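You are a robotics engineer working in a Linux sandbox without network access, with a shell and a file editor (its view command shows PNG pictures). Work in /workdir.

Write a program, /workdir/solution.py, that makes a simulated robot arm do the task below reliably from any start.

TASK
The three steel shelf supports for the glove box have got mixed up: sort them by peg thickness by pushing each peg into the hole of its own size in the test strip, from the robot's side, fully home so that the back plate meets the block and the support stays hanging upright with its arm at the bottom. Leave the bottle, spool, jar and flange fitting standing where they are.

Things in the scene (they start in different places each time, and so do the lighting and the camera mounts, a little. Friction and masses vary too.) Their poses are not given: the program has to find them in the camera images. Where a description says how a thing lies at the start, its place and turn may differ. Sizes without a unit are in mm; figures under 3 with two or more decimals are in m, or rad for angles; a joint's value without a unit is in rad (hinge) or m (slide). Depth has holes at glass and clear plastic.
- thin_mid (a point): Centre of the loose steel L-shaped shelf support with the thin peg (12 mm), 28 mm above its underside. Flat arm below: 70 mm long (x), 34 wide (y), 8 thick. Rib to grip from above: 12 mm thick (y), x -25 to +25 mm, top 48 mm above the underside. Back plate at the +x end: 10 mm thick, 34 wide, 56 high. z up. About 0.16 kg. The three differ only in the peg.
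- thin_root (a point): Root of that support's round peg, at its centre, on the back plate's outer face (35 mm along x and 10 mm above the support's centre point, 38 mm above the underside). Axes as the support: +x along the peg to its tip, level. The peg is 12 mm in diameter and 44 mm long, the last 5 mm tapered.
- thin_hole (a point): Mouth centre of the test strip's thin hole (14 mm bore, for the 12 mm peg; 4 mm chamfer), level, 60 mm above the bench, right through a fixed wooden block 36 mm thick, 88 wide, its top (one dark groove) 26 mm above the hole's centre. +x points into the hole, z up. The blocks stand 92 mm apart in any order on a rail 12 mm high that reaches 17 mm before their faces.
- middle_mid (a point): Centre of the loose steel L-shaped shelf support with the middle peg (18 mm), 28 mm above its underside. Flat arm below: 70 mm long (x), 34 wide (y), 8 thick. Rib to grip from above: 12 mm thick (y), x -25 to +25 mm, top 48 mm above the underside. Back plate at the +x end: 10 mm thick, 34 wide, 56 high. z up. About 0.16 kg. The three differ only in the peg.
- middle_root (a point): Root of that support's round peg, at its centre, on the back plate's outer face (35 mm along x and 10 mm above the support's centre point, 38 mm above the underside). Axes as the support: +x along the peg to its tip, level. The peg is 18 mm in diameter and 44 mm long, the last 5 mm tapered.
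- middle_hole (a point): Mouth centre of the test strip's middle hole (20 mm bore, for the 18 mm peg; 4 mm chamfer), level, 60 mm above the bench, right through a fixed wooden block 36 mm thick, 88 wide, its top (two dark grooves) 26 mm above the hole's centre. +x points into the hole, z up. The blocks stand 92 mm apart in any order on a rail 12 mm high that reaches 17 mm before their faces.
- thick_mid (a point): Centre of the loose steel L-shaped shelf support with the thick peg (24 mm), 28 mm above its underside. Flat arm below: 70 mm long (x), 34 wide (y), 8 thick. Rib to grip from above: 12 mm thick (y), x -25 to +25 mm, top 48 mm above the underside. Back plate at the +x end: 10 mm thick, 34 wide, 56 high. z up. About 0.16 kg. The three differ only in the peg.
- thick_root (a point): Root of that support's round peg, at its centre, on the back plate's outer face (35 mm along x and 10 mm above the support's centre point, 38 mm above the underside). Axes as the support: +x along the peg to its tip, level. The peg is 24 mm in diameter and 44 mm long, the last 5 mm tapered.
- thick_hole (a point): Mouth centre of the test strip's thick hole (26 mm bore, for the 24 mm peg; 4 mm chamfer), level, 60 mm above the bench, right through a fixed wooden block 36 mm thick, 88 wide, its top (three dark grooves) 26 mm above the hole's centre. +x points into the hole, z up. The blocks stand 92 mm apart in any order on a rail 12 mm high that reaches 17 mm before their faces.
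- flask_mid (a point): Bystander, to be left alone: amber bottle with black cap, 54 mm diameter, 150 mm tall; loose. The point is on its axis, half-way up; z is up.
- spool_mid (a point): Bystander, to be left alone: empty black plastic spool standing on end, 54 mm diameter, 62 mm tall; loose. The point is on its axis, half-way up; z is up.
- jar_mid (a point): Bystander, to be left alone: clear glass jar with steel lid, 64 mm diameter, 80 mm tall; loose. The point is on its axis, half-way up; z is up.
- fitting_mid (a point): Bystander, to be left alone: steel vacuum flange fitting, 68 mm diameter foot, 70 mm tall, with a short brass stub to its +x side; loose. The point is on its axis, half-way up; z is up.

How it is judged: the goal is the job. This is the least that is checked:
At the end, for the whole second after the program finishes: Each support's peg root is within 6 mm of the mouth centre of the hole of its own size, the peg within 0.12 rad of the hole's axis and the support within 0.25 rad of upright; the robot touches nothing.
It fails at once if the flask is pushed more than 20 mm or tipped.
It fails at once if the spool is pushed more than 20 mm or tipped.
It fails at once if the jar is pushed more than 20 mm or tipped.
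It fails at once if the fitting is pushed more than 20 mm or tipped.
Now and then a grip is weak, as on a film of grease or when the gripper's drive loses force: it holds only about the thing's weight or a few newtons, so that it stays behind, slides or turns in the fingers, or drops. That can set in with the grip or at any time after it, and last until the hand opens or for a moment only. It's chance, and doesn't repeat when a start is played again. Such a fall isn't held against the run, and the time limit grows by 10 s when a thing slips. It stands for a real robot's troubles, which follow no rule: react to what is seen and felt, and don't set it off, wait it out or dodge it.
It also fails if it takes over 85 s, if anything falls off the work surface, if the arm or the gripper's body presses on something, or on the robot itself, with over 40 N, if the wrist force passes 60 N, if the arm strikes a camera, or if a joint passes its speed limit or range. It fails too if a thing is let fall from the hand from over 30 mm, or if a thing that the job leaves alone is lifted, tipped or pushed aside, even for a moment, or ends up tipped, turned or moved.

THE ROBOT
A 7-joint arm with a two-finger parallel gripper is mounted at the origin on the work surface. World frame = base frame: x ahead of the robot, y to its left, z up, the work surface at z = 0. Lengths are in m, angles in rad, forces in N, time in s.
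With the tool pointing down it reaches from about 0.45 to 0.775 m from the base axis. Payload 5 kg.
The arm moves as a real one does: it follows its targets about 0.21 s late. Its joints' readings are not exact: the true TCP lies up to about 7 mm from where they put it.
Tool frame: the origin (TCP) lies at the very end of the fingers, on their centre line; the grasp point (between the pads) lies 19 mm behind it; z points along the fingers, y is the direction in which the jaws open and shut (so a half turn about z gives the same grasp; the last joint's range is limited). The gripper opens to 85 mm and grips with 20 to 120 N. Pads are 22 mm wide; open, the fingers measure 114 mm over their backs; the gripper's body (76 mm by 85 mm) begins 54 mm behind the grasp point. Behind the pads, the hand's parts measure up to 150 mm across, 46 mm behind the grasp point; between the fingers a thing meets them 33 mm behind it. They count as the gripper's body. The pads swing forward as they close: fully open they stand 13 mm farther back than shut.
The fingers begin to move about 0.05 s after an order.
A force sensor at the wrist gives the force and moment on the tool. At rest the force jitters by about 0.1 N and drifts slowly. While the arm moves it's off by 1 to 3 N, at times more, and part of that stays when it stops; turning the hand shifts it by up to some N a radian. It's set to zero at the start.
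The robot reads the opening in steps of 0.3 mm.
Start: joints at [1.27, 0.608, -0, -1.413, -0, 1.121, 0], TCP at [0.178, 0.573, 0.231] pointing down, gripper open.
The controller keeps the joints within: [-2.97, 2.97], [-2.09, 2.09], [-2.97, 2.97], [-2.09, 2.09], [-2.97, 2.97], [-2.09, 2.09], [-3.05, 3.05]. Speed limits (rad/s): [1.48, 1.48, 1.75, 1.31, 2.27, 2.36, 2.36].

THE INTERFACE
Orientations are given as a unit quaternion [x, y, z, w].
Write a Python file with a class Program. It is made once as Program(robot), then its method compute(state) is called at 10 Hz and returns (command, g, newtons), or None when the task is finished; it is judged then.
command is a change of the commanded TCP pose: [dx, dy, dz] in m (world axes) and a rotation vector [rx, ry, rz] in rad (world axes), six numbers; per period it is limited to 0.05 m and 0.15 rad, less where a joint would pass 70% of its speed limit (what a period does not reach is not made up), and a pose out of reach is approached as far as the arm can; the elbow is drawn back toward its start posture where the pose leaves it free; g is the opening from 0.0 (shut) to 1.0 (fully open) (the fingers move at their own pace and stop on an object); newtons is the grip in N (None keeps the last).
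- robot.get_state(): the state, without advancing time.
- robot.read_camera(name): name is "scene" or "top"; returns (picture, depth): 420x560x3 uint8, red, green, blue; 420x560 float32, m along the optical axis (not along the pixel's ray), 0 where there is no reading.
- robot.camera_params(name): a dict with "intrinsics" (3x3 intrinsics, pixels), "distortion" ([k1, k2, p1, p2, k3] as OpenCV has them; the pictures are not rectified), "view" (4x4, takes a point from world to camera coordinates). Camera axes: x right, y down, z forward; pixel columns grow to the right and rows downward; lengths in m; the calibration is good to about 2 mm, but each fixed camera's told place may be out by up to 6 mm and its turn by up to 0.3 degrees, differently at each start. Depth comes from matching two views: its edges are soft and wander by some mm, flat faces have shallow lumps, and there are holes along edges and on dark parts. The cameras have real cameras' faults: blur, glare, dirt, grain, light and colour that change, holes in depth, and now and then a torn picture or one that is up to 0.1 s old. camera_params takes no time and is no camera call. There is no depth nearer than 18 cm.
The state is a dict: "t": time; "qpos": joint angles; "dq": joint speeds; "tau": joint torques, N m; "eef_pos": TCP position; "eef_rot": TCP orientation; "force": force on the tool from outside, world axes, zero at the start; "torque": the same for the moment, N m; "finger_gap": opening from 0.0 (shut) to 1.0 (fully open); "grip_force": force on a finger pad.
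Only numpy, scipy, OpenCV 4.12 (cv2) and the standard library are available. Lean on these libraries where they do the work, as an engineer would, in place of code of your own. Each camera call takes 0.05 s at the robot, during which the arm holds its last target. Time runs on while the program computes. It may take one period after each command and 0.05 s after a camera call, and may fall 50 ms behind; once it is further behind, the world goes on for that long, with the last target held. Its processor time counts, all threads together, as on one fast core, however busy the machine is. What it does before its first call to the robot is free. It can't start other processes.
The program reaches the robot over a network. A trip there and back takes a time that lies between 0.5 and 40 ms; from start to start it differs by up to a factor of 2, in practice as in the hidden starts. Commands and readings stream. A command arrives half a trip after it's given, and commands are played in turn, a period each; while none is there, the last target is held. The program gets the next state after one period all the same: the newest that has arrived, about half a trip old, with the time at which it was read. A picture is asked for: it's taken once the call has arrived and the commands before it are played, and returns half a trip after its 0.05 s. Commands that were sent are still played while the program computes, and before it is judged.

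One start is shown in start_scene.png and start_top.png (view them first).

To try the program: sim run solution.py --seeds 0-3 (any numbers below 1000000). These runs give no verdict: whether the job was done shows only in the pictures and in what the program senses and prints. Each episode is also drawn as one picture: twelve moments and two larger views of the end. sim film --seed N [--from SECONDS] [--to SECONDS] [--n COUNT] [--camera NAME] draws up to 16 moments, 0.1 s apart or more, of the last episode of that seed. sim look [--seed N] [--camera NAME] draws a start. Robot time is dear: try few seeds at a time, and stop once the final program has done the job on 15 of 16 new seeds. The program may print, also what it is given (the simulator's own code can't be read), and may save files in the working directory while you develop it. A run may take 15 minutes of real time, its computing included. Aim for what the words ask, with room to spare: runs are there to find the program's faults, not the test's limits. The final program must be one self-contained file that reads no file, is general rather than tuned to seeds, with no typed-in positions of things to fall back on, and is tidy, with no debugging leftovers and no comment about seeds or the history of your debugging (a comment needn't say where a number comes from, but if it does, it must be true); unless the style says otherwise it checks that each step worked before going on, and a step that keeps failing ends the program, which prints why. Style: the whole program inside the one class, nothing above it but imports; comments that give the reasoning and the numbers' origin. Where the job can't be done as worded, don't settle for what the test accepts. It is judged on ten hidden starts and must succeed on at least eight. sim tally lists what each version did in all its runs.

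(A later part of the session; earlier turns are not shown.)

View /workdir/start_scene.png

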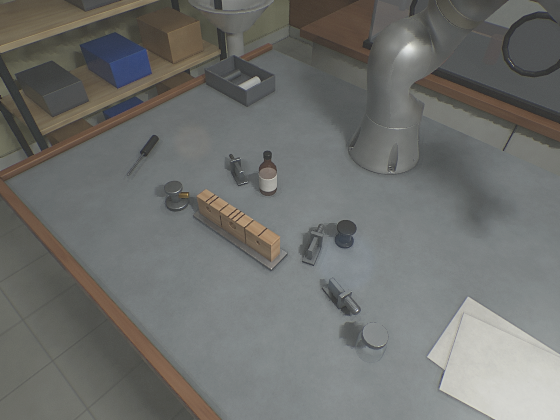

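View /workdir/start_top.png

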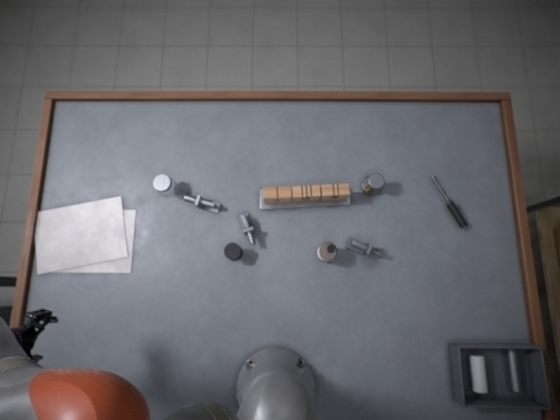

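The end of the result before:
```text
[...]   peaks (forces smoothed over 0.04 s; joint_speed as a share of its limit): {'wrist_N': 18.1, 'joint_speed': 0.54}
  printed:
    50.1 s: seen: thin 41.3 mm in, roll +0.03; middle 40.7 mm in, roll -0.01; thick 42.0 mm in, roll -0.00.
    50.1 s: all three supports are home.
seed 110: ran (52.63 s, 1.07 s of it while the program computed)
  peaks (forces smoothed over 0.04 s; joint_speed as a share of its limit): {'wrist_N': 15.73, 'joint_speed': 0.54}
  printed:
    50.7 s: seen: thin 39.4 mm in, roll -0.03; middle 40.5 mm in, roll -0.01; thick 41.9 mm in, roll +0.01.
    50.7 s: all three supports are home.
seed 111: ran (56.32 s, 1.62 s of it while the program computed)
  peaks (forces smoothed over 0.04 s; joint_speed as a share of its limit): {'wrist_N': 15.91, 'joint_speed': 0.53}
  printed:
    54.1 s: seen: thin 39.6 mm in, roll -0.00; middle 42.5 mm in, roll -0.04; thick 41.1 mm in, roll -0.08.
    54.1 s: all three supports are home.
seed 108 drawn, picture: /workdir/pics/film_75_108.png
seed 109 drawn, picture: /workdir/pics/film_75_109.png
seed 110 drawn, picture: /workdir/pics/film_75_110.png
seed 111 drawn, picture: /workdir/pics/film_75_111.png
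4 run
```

```bash
cd /workdir && sim run solution.py --seeds 112-115; sim tally | tail -30
```

```text
seed 112: ran (61.85 s, 2.48 s of it while the program computed)
  peaks (forces smoothed over 0.04 s; joint_speed as a share of its limit): {'wrist_N': 15.58, 'joint_speed': 0.52}
  printed:
    35.8 s: the thin support has left the hand.
    38.1 s: seen: thin on the bench, roll +0.00; middle 41.5 mm in, roll +0.03; thick 41.4 mm in, roll -0.01.
    59.8 s: seen: thin 42.0 mm in, roll +0.01; middle 41.0 mm in, roll +0.02; thick 40.9 mm in, roll -0.01.
    59.8 s: all three supports are home.
seed 113: ran (62.65 s, 2.42 s of it while the program computed)
  peaks (forces smoothed over 0.04 s; joint_speed as a share of its limit): {'wrist_N': 17.64, 'joint_speed': 0.54}
  printed:
    9.3 s: the middle support has slipped in the hand.
    12.9 s: seen: thin on the bench, roll +0.00; middle on the bench, roll +0.00; thick on the bench, roll +0.00.
    60.6 s: seen: thin 44.0 mm in, roll -0.02; middle 40.8 mm in, roll -0.03; thick 42.2 mm in, roll +0.01.
    60.6 s: all three supports are home.
seed 114: ran (76.82 s, 11.12 s of it while the program computed)
  peaks (forces smoothed over 0.04 s; joint_speed as a share of its limit): {'wrist_N': 41.61, 'joint_speed': 0.57}
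  printed:
    53.5 s: seen: thin 42.7 mm in, roll -0.02; middle 40.9 mm in, roll -0.04; thick on the bench, roll +0.00.
    74.8 s: seen: thin 42.0 mm in, roll -0.02; middle 40.2 mm in, roll -0.04; thick 43.2 mm in, roll -0.01.
    74.8 s: all three supports are home.
seed 115: ran (66.79 s, 2.23 s of it while the program computed)
  peaks (forces smoothed over 0.04 s; joint_speed as a share of its limit): {'wrist_N': 18.11, 'joint_speed': 0.49}
  printed:
    9.1 s: the thin support has slipped in the hand.
    13.0 s: seen: thin on the bench, roll +0.00; middle on the bench, roll +0.00; thick on the bench, roll +0.00.
    64.8 s: seen: thin 42.4 mm in, roll -0.03; middle 41.8 mm in, roll -0.00; thick 41.9 mm in, roll -0.02.
    64.8 s: all three supports are home.
seed 112 drawn, picture: /workdir/pics/film_79_112.png
seed 113 drawn, picture: /workdir/pics/film_79_113.png
seed 114 drawn, picture: /workdir/pics/film_79_114.png
seed 115 drawn, picture: /workdir/pics/film_79_115.png
4 run
version 1, cap.py: 6 runs, on seeds 0-5; peak wrist force 0 N, highest fall 0 mm, largest shift of a thing to be left alone 0 mm
version 2, exp.py: 2 runs, on seeds 0,3; peak wrist force 36 N, highest fall 1 mm, largest shift of a thing to be left alone 0 mm
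version 3, cap.py: 30 runs, on seeds 6-35; peak wrist force 0 N, highest fall 0 mm, largest shift of a thing to be left alone 0 mm
version 4, dev.py: 4 runs, on seeds 0,5,11,35; peak wrist force 22 N, highest fall 2 mm, largest shift of a thing to be left alone 4 mm
version 5, dev.py: 4 runs, on seeds 2,9,17,26; peak wrist force 36 N, highest fall 1 mm, largest shift of a thing to be left alone 0 mm
version 6, inj.py: 4 runs, on seeds 7,12,25,32; peak wrist force 18 N, highest fall 26 mm, largest shift of a thing to be left alone 0 mm
version 7, inj.py: 4 runs, on seeds 13,15,18,22; peak wrist force 18 N, highest fall 86 mm, largest shift of a thing to be left alone 0 mm
version 8, inj.py: 4 runs, on seeds 19,22,27,33; peak wrist force 20 N, highest fall 86 mm, largest shift of a thing to be left alone 0 mm
version 9, dev.py: 2 runs, on seeds 29,35; peak wrist force 37 N, highest fall 2 mm, largest shift of a thing to be left alone 0 mm
version 10, dev.py: 2 runs, on seeds 28,35; peak wrist force 38 N, highest fall 1 mm, largest shift of a thing to be left alone 0 mm
version 11, dev.py: 1 runs, on seeds 35; peak wrist force 16 N, highest fall 2 mm, largest shift of a thing to be left alone 0 mm
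version 12, solution.py as it stands: 16 runs, on seeds 100-115; peak wrist force 42 N, highest fall 22 mm, largest shift of a thing to be left alone 0 mm
```

View /workdir/pics/film_79_114.png

```bash
cd /workdir && cat p_dev.py lg.py tp.py; grep -n "note" src.py
```

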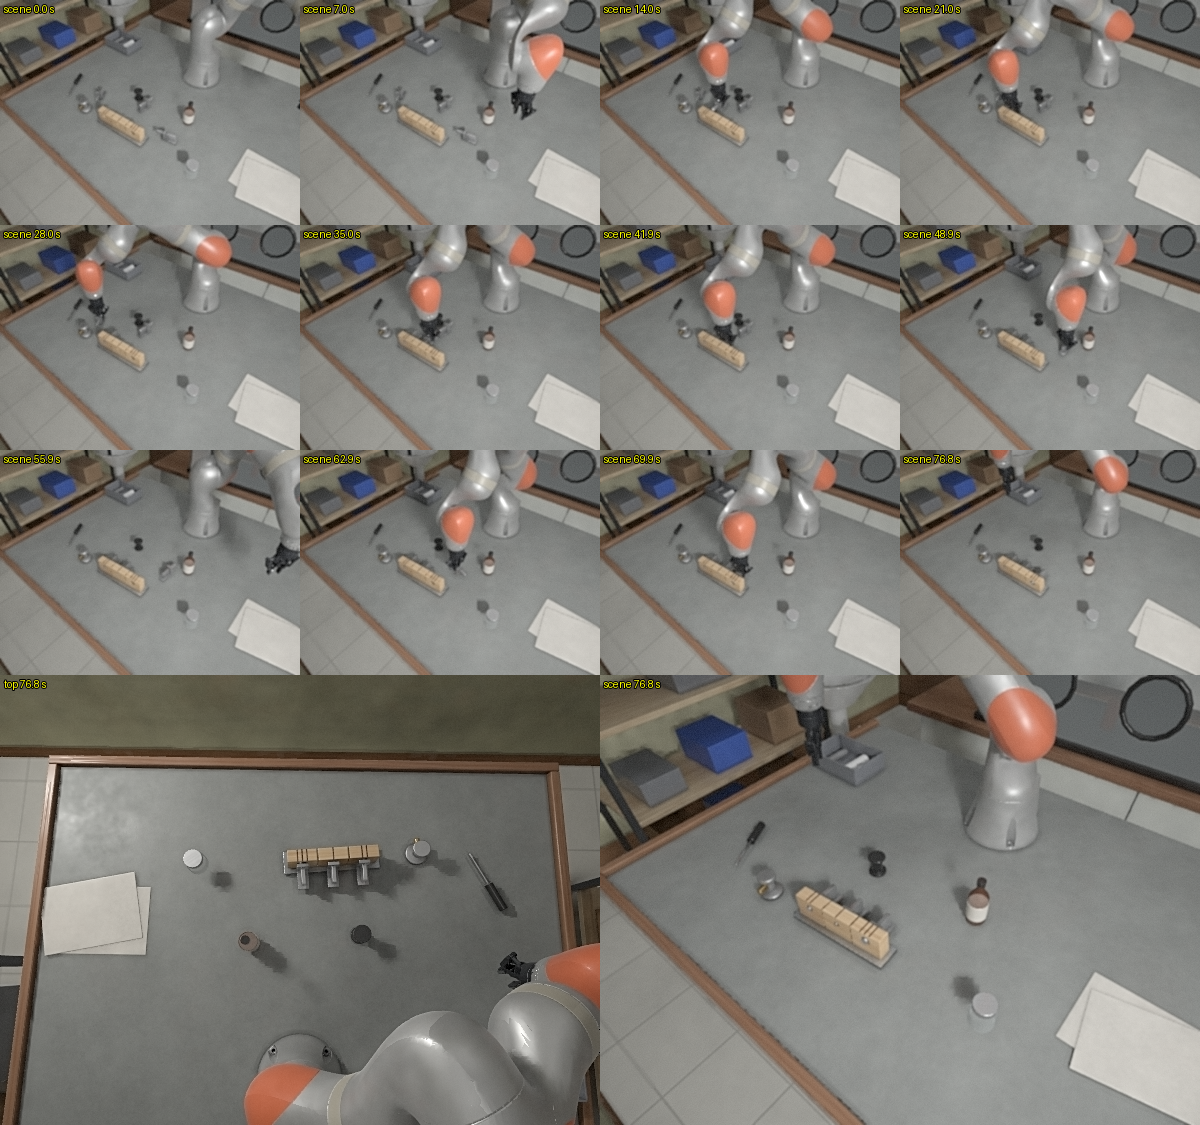

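```text


import pickle, time, os
np.set_printoptions(precision=3, suppress=True, linewidth=200)
def slim(c): return SimpleNamespace(name=c.name,T=c.T,depth=c.depth.astype(np.float32),valid=c.valid,pictures=c.pictures[:1])
_Base = Program
class Program(_Base):
    def __init__(self, robot):
        self.log=[];self.notes=[];self.fn='data/run_%d_%d.pkl'%(time.time()*1000,os.getpid());print(self.fn)
        _Base.__init__(self,robot)
    def note(self,k,**v): self.notes.append((len(self.log),k,v))
    def compute(self,state):
        try: out=_Base.compute(self,state)
        except Exception:
            import traceback;print(traceback.format_exc());out=None
        self.log.append((state,getattr(self,'place',None),self.gap))
        if out is None: pickle.dump((self.log,self.notes),open(self.fn,'wb'))
        return out
    def note(self,k,**v):
        if k=='inhand': v['cam']=slim(v['cam'])
        self.notes.append((len(self.log),k,v));t='%.1f'%self.state['t']
        if k=='phase':
            p=v['p']
            if p=='hang': q=v['plan'];print(t,'HANG',v['size'],'room %.1f'%(q.room*1e3),'G',q.G[[0,2],3]*1e3,'pitch %.1f slant %.2f/%.0f'%(np.arcsin(-q.G[0,2]),q.slant,q.standoff*1e3))
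            elif p=='stopped': print(t,'  stop %.1f'%(v['reached']*1e3),(v['shift']*1e3).round(1),v['force'].round(0))
            elif p not in('insert','closed'): print(t,' ',v)
        elif k=='hand': print(t,'  hand',(v['shift']*1e3).round(1))
        elif k=='inhand': print(t,'  inhand',(v['root']*1e3).round(1),'pitch %.3f'%v['pitch'],np.round(v['q'],2))
        elif k=='seen':
            for s,f in v['seen'].items(): print(t,'  seen',s,'q%.2f'%f.quality,f.depth and round(f.depth*1e3,1),(f.T[:3,3]*1e3).round(0),self.angles(np.linalg.inv(self.strip)@f.T).round(2))
            self.notes.append((len(self.log),'cams',dict(cams=[slim(c) for c in self.cameras],strip=self.strip,holes=self.holes,cylinders=self.cylinders)))
import pickle,sys,numpy as np
np.set_printoptions(precision=1,suppress=True,linewidth=220,floatmode='fixed',sign=' ')
log,notes=pickle.load(open(sys.argv[1],'rb'));t0,t1=float(sys.argv[2]),float(sys.argv[3])
A=np.eye(3);base=np.zeros(3)
for i,(s,pl,g) in enumerate(log):
    for j,k,v in notes:
        if j==i and k=='phase':
            if 'A' in v:A,base=v['A'],v['base']
            if t0<=s['t']<=t1:print('--',v['p'])
    if t0<=s['t']<=t1 and pl is not None: print('%.2f'%s['t'],(pl[:3]-base)@A*1e3,(s['eef_pos']-base)@A*1e3,'F',s['force']@A,'M',s['torque']@A*100,'gap %.1f %.0f dq %.3f'%(s['finger_gap']*85,s['grip_force'],abs(s['dq']).max()))
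# offline: perception + ideal-arm dry run of the planner
import pickle,time,sys,numpy as np,cv2
np.set_printoptions(precision=1,suppress=True,linewidth=200)
exec(open('src.py').read())
class R:
    def __init__(s,d): s.d=d;s.i=0
    def camera_params(s,n): return s.d[n+'_p']
    def read_camera(s,n): s.i+=1; return s.d[n][s.i%4]
N=[]
Program.note=lambda s,k,**v:N.append((k,v))
def one(i):
    N.clear();d=pickle.load(open(f'data/c{i}.pkl','rb'))
    p=Program(R(d));p.state=d['st']
    p.cameras=p.top,p.scene=[p.make_camera(n) for n in('top','scene')]
    for c in p.cameras:p.capture(c,4);p.level(c)
    p.find_strip();p.find_bystanders();p.loose=p.find_supports([0,1,2],['upright'],[]);p.place=p.reported_place()
    o='%d lab%s q%s'%(i,[v['shift']*1e3 for k,v in N if k=='label'][0],[tuple(sorted(round(float(f.quality),2) for f in v['fits'])) for k,v in N if k=='fits'])
    p.settle=lambda *a:iter(());
    def step(place=None,guarded=0):
        if place is not None:p.place=np.array(place)
        yield 0
    p.step=step;p.measure_hand=lambda *a:None
    p.hang=lambda s,pl:('hang',pl);p.relocate=lambda *a:('rel',a)
    while p.loose:
        t=time.process_time()
        try:
            s,(k,pl)=p.choose();t1=time.process_time()-t
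            if k=='hang':
                p.state={'finger_gap':.012/.085};n=len(list(p.pick(s,pl.pick,pl.G,pl.gap)))
                st=p.place_for(p.entry_pose(s,pl.slant,-pl.standoff)@pl.G);m=len(list(p.carry(st)));h=p.place[2]-st[2]
                o+='\n   %d room %.1f G%s pitch %.1f gap %.0f slant %.2f/%.0f  n %d %d h %.0f cpu %.1f %.1f'%(s,pl.room*1e3,pl.G[[0,2],3]*1e3,np.arcsin(-pl.G[0,2]),pl.gap*1e3,pl.slant,pl.standoff*1e3,n,m,h*1e3,t1,time.process_time()-t-t1)
                p.place=p.entry_place(0,.044);p.held=None;del p.loose[s];p.hung.add(s)
            else:
                _,pick,G,gap,put=pl;p.state={'finger_gap':.012/.085};list(p.pick(s,pick,G,gap));list(p.carry(put+[0,0,.025,0,0,0]));p.held=None
                p.loose[s].T=p.hand_pose(put)@np.linalg.inv(G);o+='\n   %d PARK %s cpu %.1f'%(s,put*100,t1)
        except RuntimeError as e: o+='\n   FAIL %s'%e;break
    return o
if __name__=='__main__':
    from multiprocessing import Pool
    cv2.setNumThreads(0)
    for o in Pool(4).map(one,[int(a) for a in sys.argv[1:]] or range(36)):print(o)
147:        self.note("phase", p="hang", size=size, plan=plan)
169:        self.note("phase", p="reseat", size=size)
179:        self.note("phase", p="relocate", size=size, pick=pick, put=put)
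188:        self.note("phase", p="survey")
205:        self.note("seen", seen=dict(seen))
212:        self.note("seen", seen=dict(seen))
246:        self.note("phase", p="closed")
262:        self.note("phase", p="carried", h=self.place[2] - goal[2])
296:        self.note("inhand", size=size, pre=expected, cam=SimpleNamespace(**vars(self.scene)), place=self.place,
317:        self.note("phase", p="insert", A=axes, base=self.entry_place(0, 0)[:3] - self.error)
342:        self.note("phase", p="stopped", reached=reached, shift=shift, force=force)
379:            self.note("phase", p="down", z=self.place[2], touch=touch)
910:        self.note("strip", fits=fits, grooves=grooves, order=order)
954:                self.note("label", shift=shift)
957:            self.note("bystander", name=name, x=x, y=y, score=score[i, j])
980:        self.note("hand", shift=shift, error=self.error.copy())
1018:            self.note("fits", fits=fits)
```

```bash
cd /workdir && cat src.py p_dev.py > dev.py && sim run dev.py --seeds 114
```

```text
seed 114: ran (75.46 s, 9.86 s of it while the program computed)
  peaks (forces smoothed over 0.04 s; joint_speed as a share of its limit): {'wrist_N': 42.16, 'joint_speed': 0.57}
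  printed:
    data/run_1799222430821_25374.pkl
    0.0 HANG 1 room 10.0 G [  2. -10.] pitch -0.0 slant 0.00/18
    7.6   hand [2.  4.5]
    12.9   {'p': 'carried', 'h': np.float64(6.938893903907228e-18)}
    12.9   hand [-1.1  0.2]
    12.9   inhand [1.2 1.8 0.6] pitch -0.012 [0.91]
    19.8   stop 45.0 [0.  0.  0.6] [-16.   1.   6.]
    20.3 HANG 0 room 9.3 G [  2. -10.] pitch -0.0 slant 0.00/18
    25.2   hand [0.2 2.9]
    29.7   {'p': 'carried', 'h': np.float64(0.055999999999999994)}
    29.7   hand [ 0.9 -3.7]
    29.7   inhand [-0.3  2.4  2.1] pitch -0.025 [0.71 0.74 0.73 0.28 0.42]
    31.3   hand [-0.2  0.8]
    31.3   inhand [-2.7  2.3  0.8] pitch 0.009 [0.98]
    38.1   stop 43.6 [0.  0.  0.1] [-14.   0.   7.]
    38.6   {'p': 'relocate', 'size': 2, 'pick': array([ 0.462, -0.099,  0.018, -0.107,  0.   ,  0.   ]), 'put': array([ 0.488,  0.08 ,  0.018, -0.107,  0.   ,  0.   ])}
    42.6   hand [0.4 0.6]
    46.4   {'p': 'carried', 'h': np.float64(0.0)}
    48.6   {'p': 'down', 'z': np.float64(0.0166), 'touch': [np.float64(0.018)]}
    49.4   {'p': 'survey'}
    52.0   seen 0 q0.91 42.7 [595. -93.  47.] [ 0.   -0.06 -0.01]
    52.0   seen 1 q0.92 41.1 [ 601. -185.   46.] [ 0.   -0.06 -0.05]
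    52.0   seen 2 q0.00 76.4 [621.   0.  49.] [ 0.   -0.06 -0.11]
    52.0   seen 0 q0.91 42.7 [595. -93.  47.] [ 0.   -0.06 -0.01]
    52.0   seen 1 q0.92 41.1 [ 601. -185.   46.] [ 0.   -0.06 -0.05]
    52.0   seen 2 q0.94 None [488.  79.  28.] [2.95 0.   0.  ]
    52.0 s: seen: thin 42.7 mm in, roll -0.01; middle 41.1 mm in, roll -0.05; thick on the bench, roll +0.00.
    52.0 HANG 2 room 10.0 G [  2. -10.] pitch -0.0 slant 0.00/18
    57.1   hand [ 0.3 -1.1]
    62.9   {'p': 'carried', 'h': np.float64(0.0)}
    62.9   hand [-0.1 -0.3]
    62.9   inhand [-7.4  2.7 -0.7] pitch 0.017 [0.89]
    70.1   stop 44.6 [0. 0. 0.] [-14.  -0.   4.]
    70.6   {'p': 'survey'}
    73.5   seen 0 q0.90 42.3 [594. -93.  46.] [ 0.   -0.06  0.  ]
    73.5   seen 1 q0.90 41.2 [ 601. -185.   46.] [ 0.   -0.06 -0.03]
    73.5   seen 2 q0.92 42.4 [587.  -1.  46.] [ 0.   -0.06 -0.01]
    73.5   seen 0 q0.90 42.3 [594. -93.  46.] [ 0.   -0.06  0.  ]
    73.5   seen 1 q0.90 41.2 [ 601. -185.   46.] [ 0.   -0.06 -0.03]
    73.5   seen 2 q0.92 42.4 [587.  -1.  46.] [ 0.   -0.06 -0.01]
    73.5 s: seen: thin 42.3 mm in, roll +0.00; middle 41.2 mm in, roll -0.03; thick 42.4 mm in, roll -0.01.
    73.5 s: all three supports are home.
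seed 114 drawn, picture: /workdir/pics/film_80_114.png
1 run
```

```bash
cd /workdir && python3 - <<'E'
import pickle,numpy as np
log,notes=pickle.load(open('data/run_1799222430821_25374.pkl','rb'))
for i,(s,pl,g) in enumerate(log):
    f=np.linalg.norm(s['force'])
    if f>19: print('%.2f'%s['t'],s['force'].round(1),(s['eef_pos']*1e3).round(1),round(s['finger_gap']*85,1),round(s['grip_force']))
ts=np.array([s['t'] for s,_,_ in log]);d=np.diff(ts)
print([(round(ts[i],1),round(d[i],1)) for i in np.flatnonzero(d>0.4)])
E
python3 lg.py data/run_1799222430821_25374.pkl 46.3 50; python3 lg.py data/run_1799222430821_25374.pkl 56.8 61
```

```text
48.61 [-6.8 -2.5 28.3] [485.9  74.9  18.2] 11.0 82
[(np.float64(0.0), np.float64(4.5)), (np.float64(12.9), np.float64(0.5)), (np.float64(20.3), np.float64(3.2)), (np.float64(29.7), np.float64(0.4)), (np.float64(31.3), np.float64(0.5)), (np.float64(38.6), np.float64(2.2)), (np.float64(52.0), np.float64(1.9)), (np.float64(62.9), np.float64(0.6))]
46.31 [-51.4 187.3   3.9] [-54.2 181.3   3.8] F [-1.6 -1.5 -1.6] M [ 4.3 -7.8  6.1] gap 11.0 78 dq 0.018
-- carried
46.41 [-51.4 187.3  -2.1] [-54.1 181.8   3.8] F [-1.6 -1.6 -1.4] M [ 3.3 -7.2  5.0] gap 11.0 78 dq 0.011
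46.51 [-51.4 187.3  -8.1] [-54.0 182.0   3.7] F [-1.6 -1.7 -1.1] M [ 3.3 -8.5  6.1] gap 11.0 78 dq 0.013
46.61 [-51.4 187.3 -14.1] [-54.0 182.1   1.9] F [-1.0 -2.1 -1.2] M [ 3.6 -7.0  6.3] gap 11.0 78 dq 0.065
46.71 [-51.4 187.3 -14.1] [-54.0 182.1  -2.0] F [-1.1 -2.4 -1.4] M [ 3.6 -6.8  4.9] gap 11.0 78 dq 0.096
46.81 [-51.4 187.3 -14.1] [-54.0 182.2  -6.9] F [-2.1 -1.5 -1.8] M [ 1.0 -6.9  3.1] gap 11.0 78 dq 0.103
46.91 [-51.4 187.3 -14.1] [-54.1 182.2 -10.7] F [-1.8 -1.2 -1.8] M [ 0.6 -7.1  4.0] gap 11.0 78 dq 0.054
47.01 [-51.4 187.3 -14.1] [-54.1 182.1 -12.6] F [-1.4 -1.2 -1.7] M [ 1.6 -6.6  4.6] gap 11.0 78 dq 0.027
47.11 [-51.4 187.3 -14.1] [-54.1 182.2 -13.5] F [-1.4 -1.1 -1.8] M [ 0.8 -6.6  3.4] gap 11.0 78 dq 0.013
47.21 [-51.4 187.3 -14.7] [-54.0 182.2 -13.9] F [-1.3 -1.2 -1.6] M [ 2.2 -5.4  4.1] gap 11.0 78 dq 0.012
47.31 [-51.4 187.3 -15.3] [-54.0 182.2 -14.0] F [-1.4 -1.1 -1.4] M [ 2.5 -6.9  3.7] gap 11.0 78 dq 0.012
47.41 [-51.4 187.3 -15.9] [-54.0 182.2 -14.3] F [-1.3 -1.1 -1.4] M [ 3.0 -5.8  5.5] gap 11.0 78 dq 0.009
47.51 [-51.4 187.3 -16.5] [-54.0 182.2 -14.7] F [-1.4 -1.2 -1.5] M [ 1.6 -5.7  4.0] gap 11.0 78 dq 0.013
47.61 [-51.4 187.3 -17.1] [-54.0 182.2 -15.2] F [-1.5 -1.2 -1.6] M [ 1.4 -6.4  4.5] gap 11.0 78 dq 0.014
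47.71 [-51.4 187.3 -17.7] [-54.0 182.2 -15.8] F [-1.5 -1.3 -1.4] M [ 3.5 -7.2  4.0] gap 11.0 78 dq 0.011
47.81 [-51.4 187.3 -18.3] [-54.0 182.2 -16.4] F [-1.8 -1.3 -1.8] M [ 2.8 -6.7  6.0] gap 11.0 78 dq 0.012
47.91 [-51.4 187.3 -18.9] [-54.0 182.2 -17.0] F [-1.4 -1.3 -1.2] M [ 3.6 -7.2  5.0] gap 11.0 78 dq 0.017
48.01 [-51.4 187.3 -19.5] [-54.0 182.2 -17.6] F [-1.5 -1.6 -1.4] M [ 3.2 -7.1  5.0] gap 11.0 78 dq 0.017
48.11 [-51.4 187.3 -20.1] [-54.0 182.2 -18.2] F [-1.6 -1.4 -1.5] M [ 2.9 -6.1  5.0] gap 11.0 78 dq 0.013
48.21 [-51.4 187.3 -20.7] [-54.0 182.2 -18.8] F [-1.3 -1.0 -1.5] M [ 2.2 -6.2  5.2] gap 11.0 78 dq 0.017
48.31 [-51.4 187.3 -21.3] [-54.0 182.2 -19.4] F [-1.4 -1.2 -1.8] M [ 1.6 -6.6  3.7] gap 11.0 78 dq 0.013
48.41 [-51.4 187.3 -21.9] [-54.0 182.2 -20.0] F [-1.4 -1.5 -1.5] M [ 3.0 -6.8  4.6] gap 11.0 78 dq 0.013
48.51 [-51.4 187.3 -22.5] [-54.0 182.2 -20.6] F [-1.7 -1.5 -1.5] M [ 2.5 -7.7  5.0] gap 11.0 78 dq 0.012
-- down
48.61 [-51.4 187.3 -20.9] [-53.9 182.2 -20.9] F [-7.0 -1.9 28.3] M [ -2.0 101.9   5.9] gap 11.0 82 dq 0.009
48.71 [-51.4 187.3 -20.9] [-53.7 182.2 -21.0] F [ 1.8 -1.5  1.3] M [  4.1 -29.2   4.3] gap 12.3 0 dq 0.026
48.81 [-51.4 187.3 -20.9] [-54.0 182.2 -21.6] F [-1.8 -1.5 -0.0] M [ 3.1 -4.6  4.9] gap 26.6 0 dq 0.008
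48.91 [-51.4 187.3 -20.9] [-54.0 182.2 -21.3] F [-1.6 -1.6 -0.2] M [ 3.8 -4.4  5.6] gap 36.0 0 dq 0.008
49.01 [-51.4 187.3 -14.3] [-53.9 182.2 -21.1] F [-1.5 -1.5  0.0] M [ 3.5 -5.3  5.0] gap 36.0 0 dq 0.010
49.11 [-51.4 187.3  -1.0] [-54.0 182.2 -20.9] F [-1.4 -1.3 -0.4] M [ 2.5 -5.2  4.6] gap 36.0 0 dq 0.016
49.21 [-51.4 187.3  12.4] [-54.0 182.2 -18.7] F [-1.3 -1.8 -1.6] M [ 3.5 -3.9  5.2] gap 36.0 0 dq 0.086
49.31 [-51.4 187.3  19.1] [-54.0 182.1 -12.3] F [-2.1 -1.3 -0.5] M [ 3.6 -5.2  5.6] gap 36.0 0 dq 0.180
-- survey
49.41 [-51.4 187.3  30.1] [-53.9 182.2  -2.5] F [-1.9 -1.3 -0.2] M [ 1.6 -5.6  5.2] gap 36.0 0 dq 0.217
49.51 [-51.4 187.3  52.1] [-53.7 182.2   7.3] F [-2.2 -1.7  0.6] M [ 2.8 -6.9  4.3] gap 36.0 0 dq 0.195
49.61 [-51.4 187.3  85.0] [-53.8 182.2  17.2] F [-1.2 -1.2 -1.5] M [ 3.7 -5.0  5.0] gap 36.0 0 dq 0.229
49.71 [-51.4 187.3 117.9] [-53.7 182.2  31.0] F [-1.2 -1.6 -2.4] M [ 1.8 -5.5  3.3] gap 36.0 0 dq 0.359
49.81 [-51.4 187.3 139.9] [-53.4 182.2  52.1] F [-3.1 -2.5 -0.6] M [ 3.0 -5.5  5.1] gap 36.0 0 dq 0.531
49.91 [-51.4 187.3 150.9] [-52.8 182.3  79.0] F [-2.2 -2.4  0.7] M [ 4.5 -4.5  5.1] gap 36.0 0 dq 0.612
56.87 [-53.0 186.8 140.9] [-56.5 184.8 140.9] F [-1.7  1.6 -0.3] M [-7.5 -5.8  2.1] gap 36.0 0 dq 0.224
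56.97 [-53.0 186.8 140.9] [-56.0 183.0 140.9] F [-1.8  2.0 -0.4] M [-7.0 -4.5  1.3] gap 36.0 0 dq 0.133
57.07 [-52.9 186.1 140.9] [-55.7 182.3 140.9] F [-2.0  2.1 -0.4] M [-7.7 -5.7  2.0] gap 36.0 0 dq 0.105
57.42 [-53.0 186.4 140.9] [-55.6 181.7 140.9] F [-2.0  2.1 -0.2] M [-6.9 -5.9  1.3] gap 36.0 0 dq 0.025
57.52 [-53.0 186.8 140.9] [-55.6 181.8 140.9] F [-2.2  2.0 -0.1] M [-7.5 -6.2  1.5] gap 36.0 0 dq 0.050
57.62 [-53.0 186.8 127.3] [-55.6 182.1 140.9] F [-1.9  2.1  0.0] M [-6.6 -5.4  1.7] gap 36.0 0 dq 0.072
57.72 [-53.0 186.8 100.2] [-55.6 182.3 140.6] F [-2.0  2.2  1.2] M [-6.3 -5.4  1.5] gap 36.0 0 dq 0.079
57.82 [-53.0 186.8  59.5] [-55.5 182.6 136.2] F [-2.0  2.5  2.0] M [-7.3 -5.6  2.3] gap 36.0 0 dq 0.196
57.92 [-53.0 186.8  19.0] [-55.1 182.7 123.0] F [-1.1  2.0  3.3] M [-7.3 -4.2  1.2] gap 36.0 0 dq 0.426
58.02 [-53.0 186.8  -7.8] [-54.3 182.7  98.6] F [-1.7  2.4  1.8] M [-7.7 -5.8  1.9] gap 36.0 0 dq 0.642
58.12 [-53.0 186.8 -21.1] [-53.7 182.7  66.1] F [-0.6  2.7 -0.6] M [-8.0 -5.1  2.7] gap 36.0 0 dq 0.715
58.22 [-53.0 186.8 -21.1] [-53.7 182.8  33.6] F [-0.4  2.5 -1.8] M [-7.6 -7.4  2.4] gap 36.0 0 dq 0.616
58.32 [-53.0 186.8 -21.1] [-54.5 182.9   7.9] F [-1.7  1.3 -4.6] M [-6.2 -5.1  1.8] gap 36.0 0 dq 0.420
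58.42 [-53.0 186.8 -21.1] [-55.2 182.9  -7.6] F [-2.2  1.7 -1.8] M [-6.1 -5.9  1.3] gap 36.0 0 dq 0.221
58.52 [-53.0 186.8 -21.1] [-55.5 182.9 -15.1] F [-1.8  1.9 -0.9] M [-6.3 -4.4  2.5] gap 36.0 0 dq 0.108
58.62 [-53.0 186.8 -21.1] [-55.7 182.8 -18.5] F [-1.4  1.4 -0.4] M [-5.5 -4.7  1.4] gap 36.0 0 dq 0.051
58.72 [-53.0 186.8 -21.1] [-55.7 182.8 -20.0] F [-1.7  2.0 -0.8] M [-5.2 -4.6  1.4] gap 36.0 0 dq 0.047
58.82 [-53.0 186.8 -21.1] [-55.7 182.8 -20.7] F [-1.8  1.9 -0.4] M [-5.8 -3.9  1.0] gap 36.0 0 dq 0.044
58.92 [-53.0 186.8 -21.1] [-55.7 182.8 -20.9] F [-1.5  1.9 -0.4] M [-5.8 -4.7  0.8] gap 34.7 0 dq 0.038
59.02 [-53.0 186.8 -21.1] [-55.7 182.8 -21.0] F [-1.8  1.9 -0.3] M [-5.6 -5.4  1.6] gap 20.4 0 dq 0.042
59.12 [-53.0 186.8 -21.1] [-55.7 182.8 -21.0] F [-1.8  2.1  3.0] M [-7.6 -0.5  1.9] gap 11.7 22 dq 0.045
59.22 [-53.0 186.8 -21.1] [-55.7 182.8 -21.0] F [-2.2  2.0  3.9] M [-9.0  5.7  0.8] gap 11.7 22 dq 0.040
-- closed
59.32 [-53.0 186.8 -13.8] [-55.5 182.8 -20.9] F [-2.2  2.1  9.5] M [-10.2   9.4   1.8] gap 11.0 79 dq 0.038
59.42 [-53.0 186.8  -6.5] [-55.6 182.8 -20.8] F [-1.6  2.0 -2.3] M [-6.9 -8.1  1.8] gap 11.0 78 dq 0.046
59.52 [-53.0 186.8   0.9] [-55.8 182.8 -18.8] F [-1.8  1.9 -2.3] M [-6.4 -7.4  1.9] gap 11.0 78 dq 0.082
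59.62 [-52.6 185.7   0.9] [-55.8 182.8 -14.0] F [-2.0  1.8 -1.5] M [-6.4 -5.5  2.6] gap 11.0 78 dq 0.123
59.72 [-51.7 183.4   0.9] [-55.7 182.7  -8.0] F [-1.9  2.0 -1.6] M [-5.1 -6.6  1.5] gap 11.0 78 dq 0.123
59.82 [-50.4 180.0   0.9] [-55.5 182.3  -3.4] F [-1.8  2.3 -1.3] M [-4.3 -6.2  1.8] gap 11.0 78 dq 0.121
59.92 [-49.0 176.5   0.9] [-55.2 181.2  -1.1] F [-2.3  2.2 -2.1] M [-4.4 -5.4  2.8] gap 11.0 78 dq 0.328
60.02 [-47.7 173.1   0.9] [-54.5 179.2  -0.1] F [-2.2  1.8 -1.8] M [-4.9 -4.1  1.5] gap 11.0 78 dq 0.536
60.12 [-46.4 169.7   0.9] [-53.5 176.4   0.4] F [-1.4  2.8 -1.3] M [-8.0 -5.1  2.1] gap 11.0 78 dq 0.665
60.22 [-45.1 166.3   0.9] [-52.3 173.3   0.5] F [-1.3  2.8 -2.8] M [-7.5 -6.7  1.0] gap 11.0 78 dq 0.729
60.32 [-43.7 162.9   0.9] [-51.1 170.1   0.6] F [-1.1  2.4 -1.3] M [-6.4 -4.2  0.1] gap 11.0 78 dq 0.763
60.42 [-42.4 159.5   0.9] [-49.8 166.7   0.6] F [-1.7  1.3 -2.4] M [-6.3 -5.4  0.4] gap 11.0 78 dq 0.780
60.52 [-41.1 156.1   0.9] [-48.5 163.3   0.7] F [-1.5  2.1 -1.4] M [-7.2 -4.2  0.2] gap 11.0 78 dq 0.795
60.62 [-39.7 152.6   0.9] [-47.1 159.9   0.7] F [-0.9  1.4 -1.1] M [-5.7 -3.7 -0.8] gap 11.0 78 dq 0.808
60.72 [-38.4 149.2   0.9] [-45.8 156.5   0.7] F [ 0.1  1.0 -1.3] M [-6.1 -2.9 -1.3] gap 11.0 78 dq 0.815
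60.82 [-37.1 145.8   0.9] [-44.5 153.1   0.7] F [ 0.4  0.6 -1.2] M [-6.0 -1.0  0.0] gap 11.0 78 dq 0.827
60.92 [-35.8 142.4   0.9] [-43.1 149.7   0.7] F [-1.1  1.9 -2.1] M [-7.0 -0.7 -1.3] gap 11.0 78 dq 0.836
```

```bash
cd /workdir && python3 - <<'E'
import cv2,glob,numpy as np
tiles=[]
for s in range(100,116):
    f=[p for p in glob.glob(f'pics/film_*_{s}.png') if 'film_80' not in p][0]
    im=cv2.imread(f)[675:,:600]
    hsv=cv2.cvtColor(im,cv2.COLOR_BGR2HSV)
    m=((hsv[...,0]>8)&(hsv[...,0]<28)&(hsv[...,1]>50)&(hsv[...,2]>110))
    m[:135]=0;m[230:]=0;m[:,:200]=0;m[:,390:]=0
    ys,xs=np.nonzero(m);cy,cx=int(np.median(ys)),int(np.median(xs))
    t=cv2.resize(im[cy-25:cy+45,cx-60:cx+60],None,fx=3.2,fy=3.2,interpolation=cv2.INTER_CUBIC)
    cv2.putText(t,str(s),(4,18),0,0.6,(0,255,255),2);tiles.append(t)
cv2.imwrite('pics/ends.png',np.vstack([np.hstack(tiles[i:i+4]) for i in range(0,16,4)]))
E
sim film --seed 112 --from 33.5 --to 36.5 --n 16 --camera scene; sim tally | tail -3; python3 -m py_compile solution.py && head -12 solution.py
```

View /workdir/pics/ends.png

```text
picture: /workdir/pics/part_1_112.png
version 10, dev.py: 2 runs, on seeds 28,35; peak wrist force 38 N, highest fall 1 mm, largest shift of a thing to be left alone 0 mm
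version 11, dev.py: 2 runs, on seeds 35,114; peak wrist force 42 N, highest fall 2 mm, largest shift of a thing to be left alone 0 mm
version 12, solution.py as it stands: 16 runs, on seeds 100-115; peak wrist force 42 N, highest fall 22 mm, largest shift of a thing to be left alone 0 mm
import contextlib
import itertools
from types import SimpleNamespace

import cv2
import numpy as np
from scipy import ndimage
from scipy.optimize import least_squares, linear_sum_assignment
from scipy.spatial.transform import Rotation


class Program:
```

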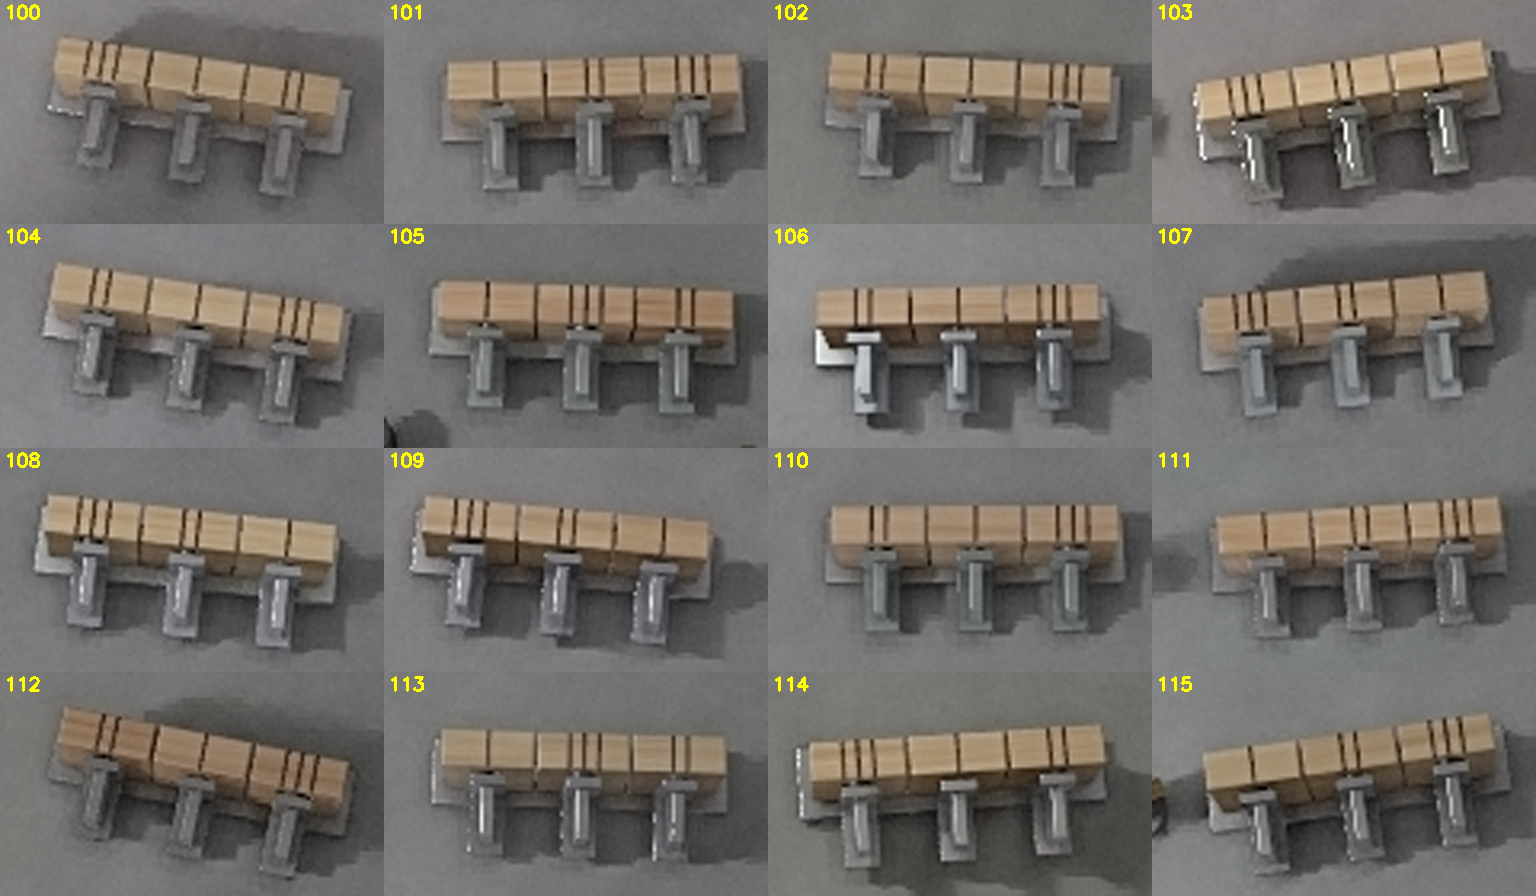

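View /workdir/pics/part_1_112.png

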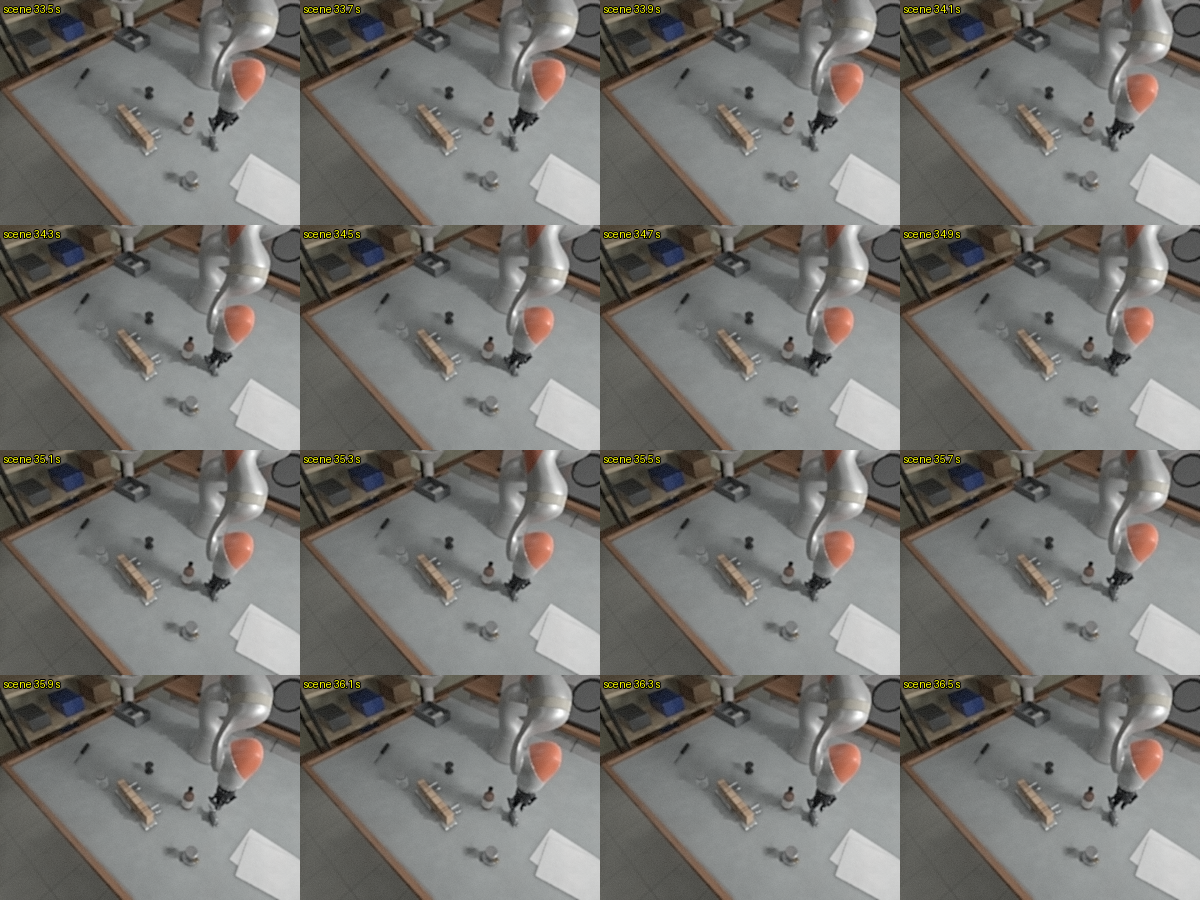

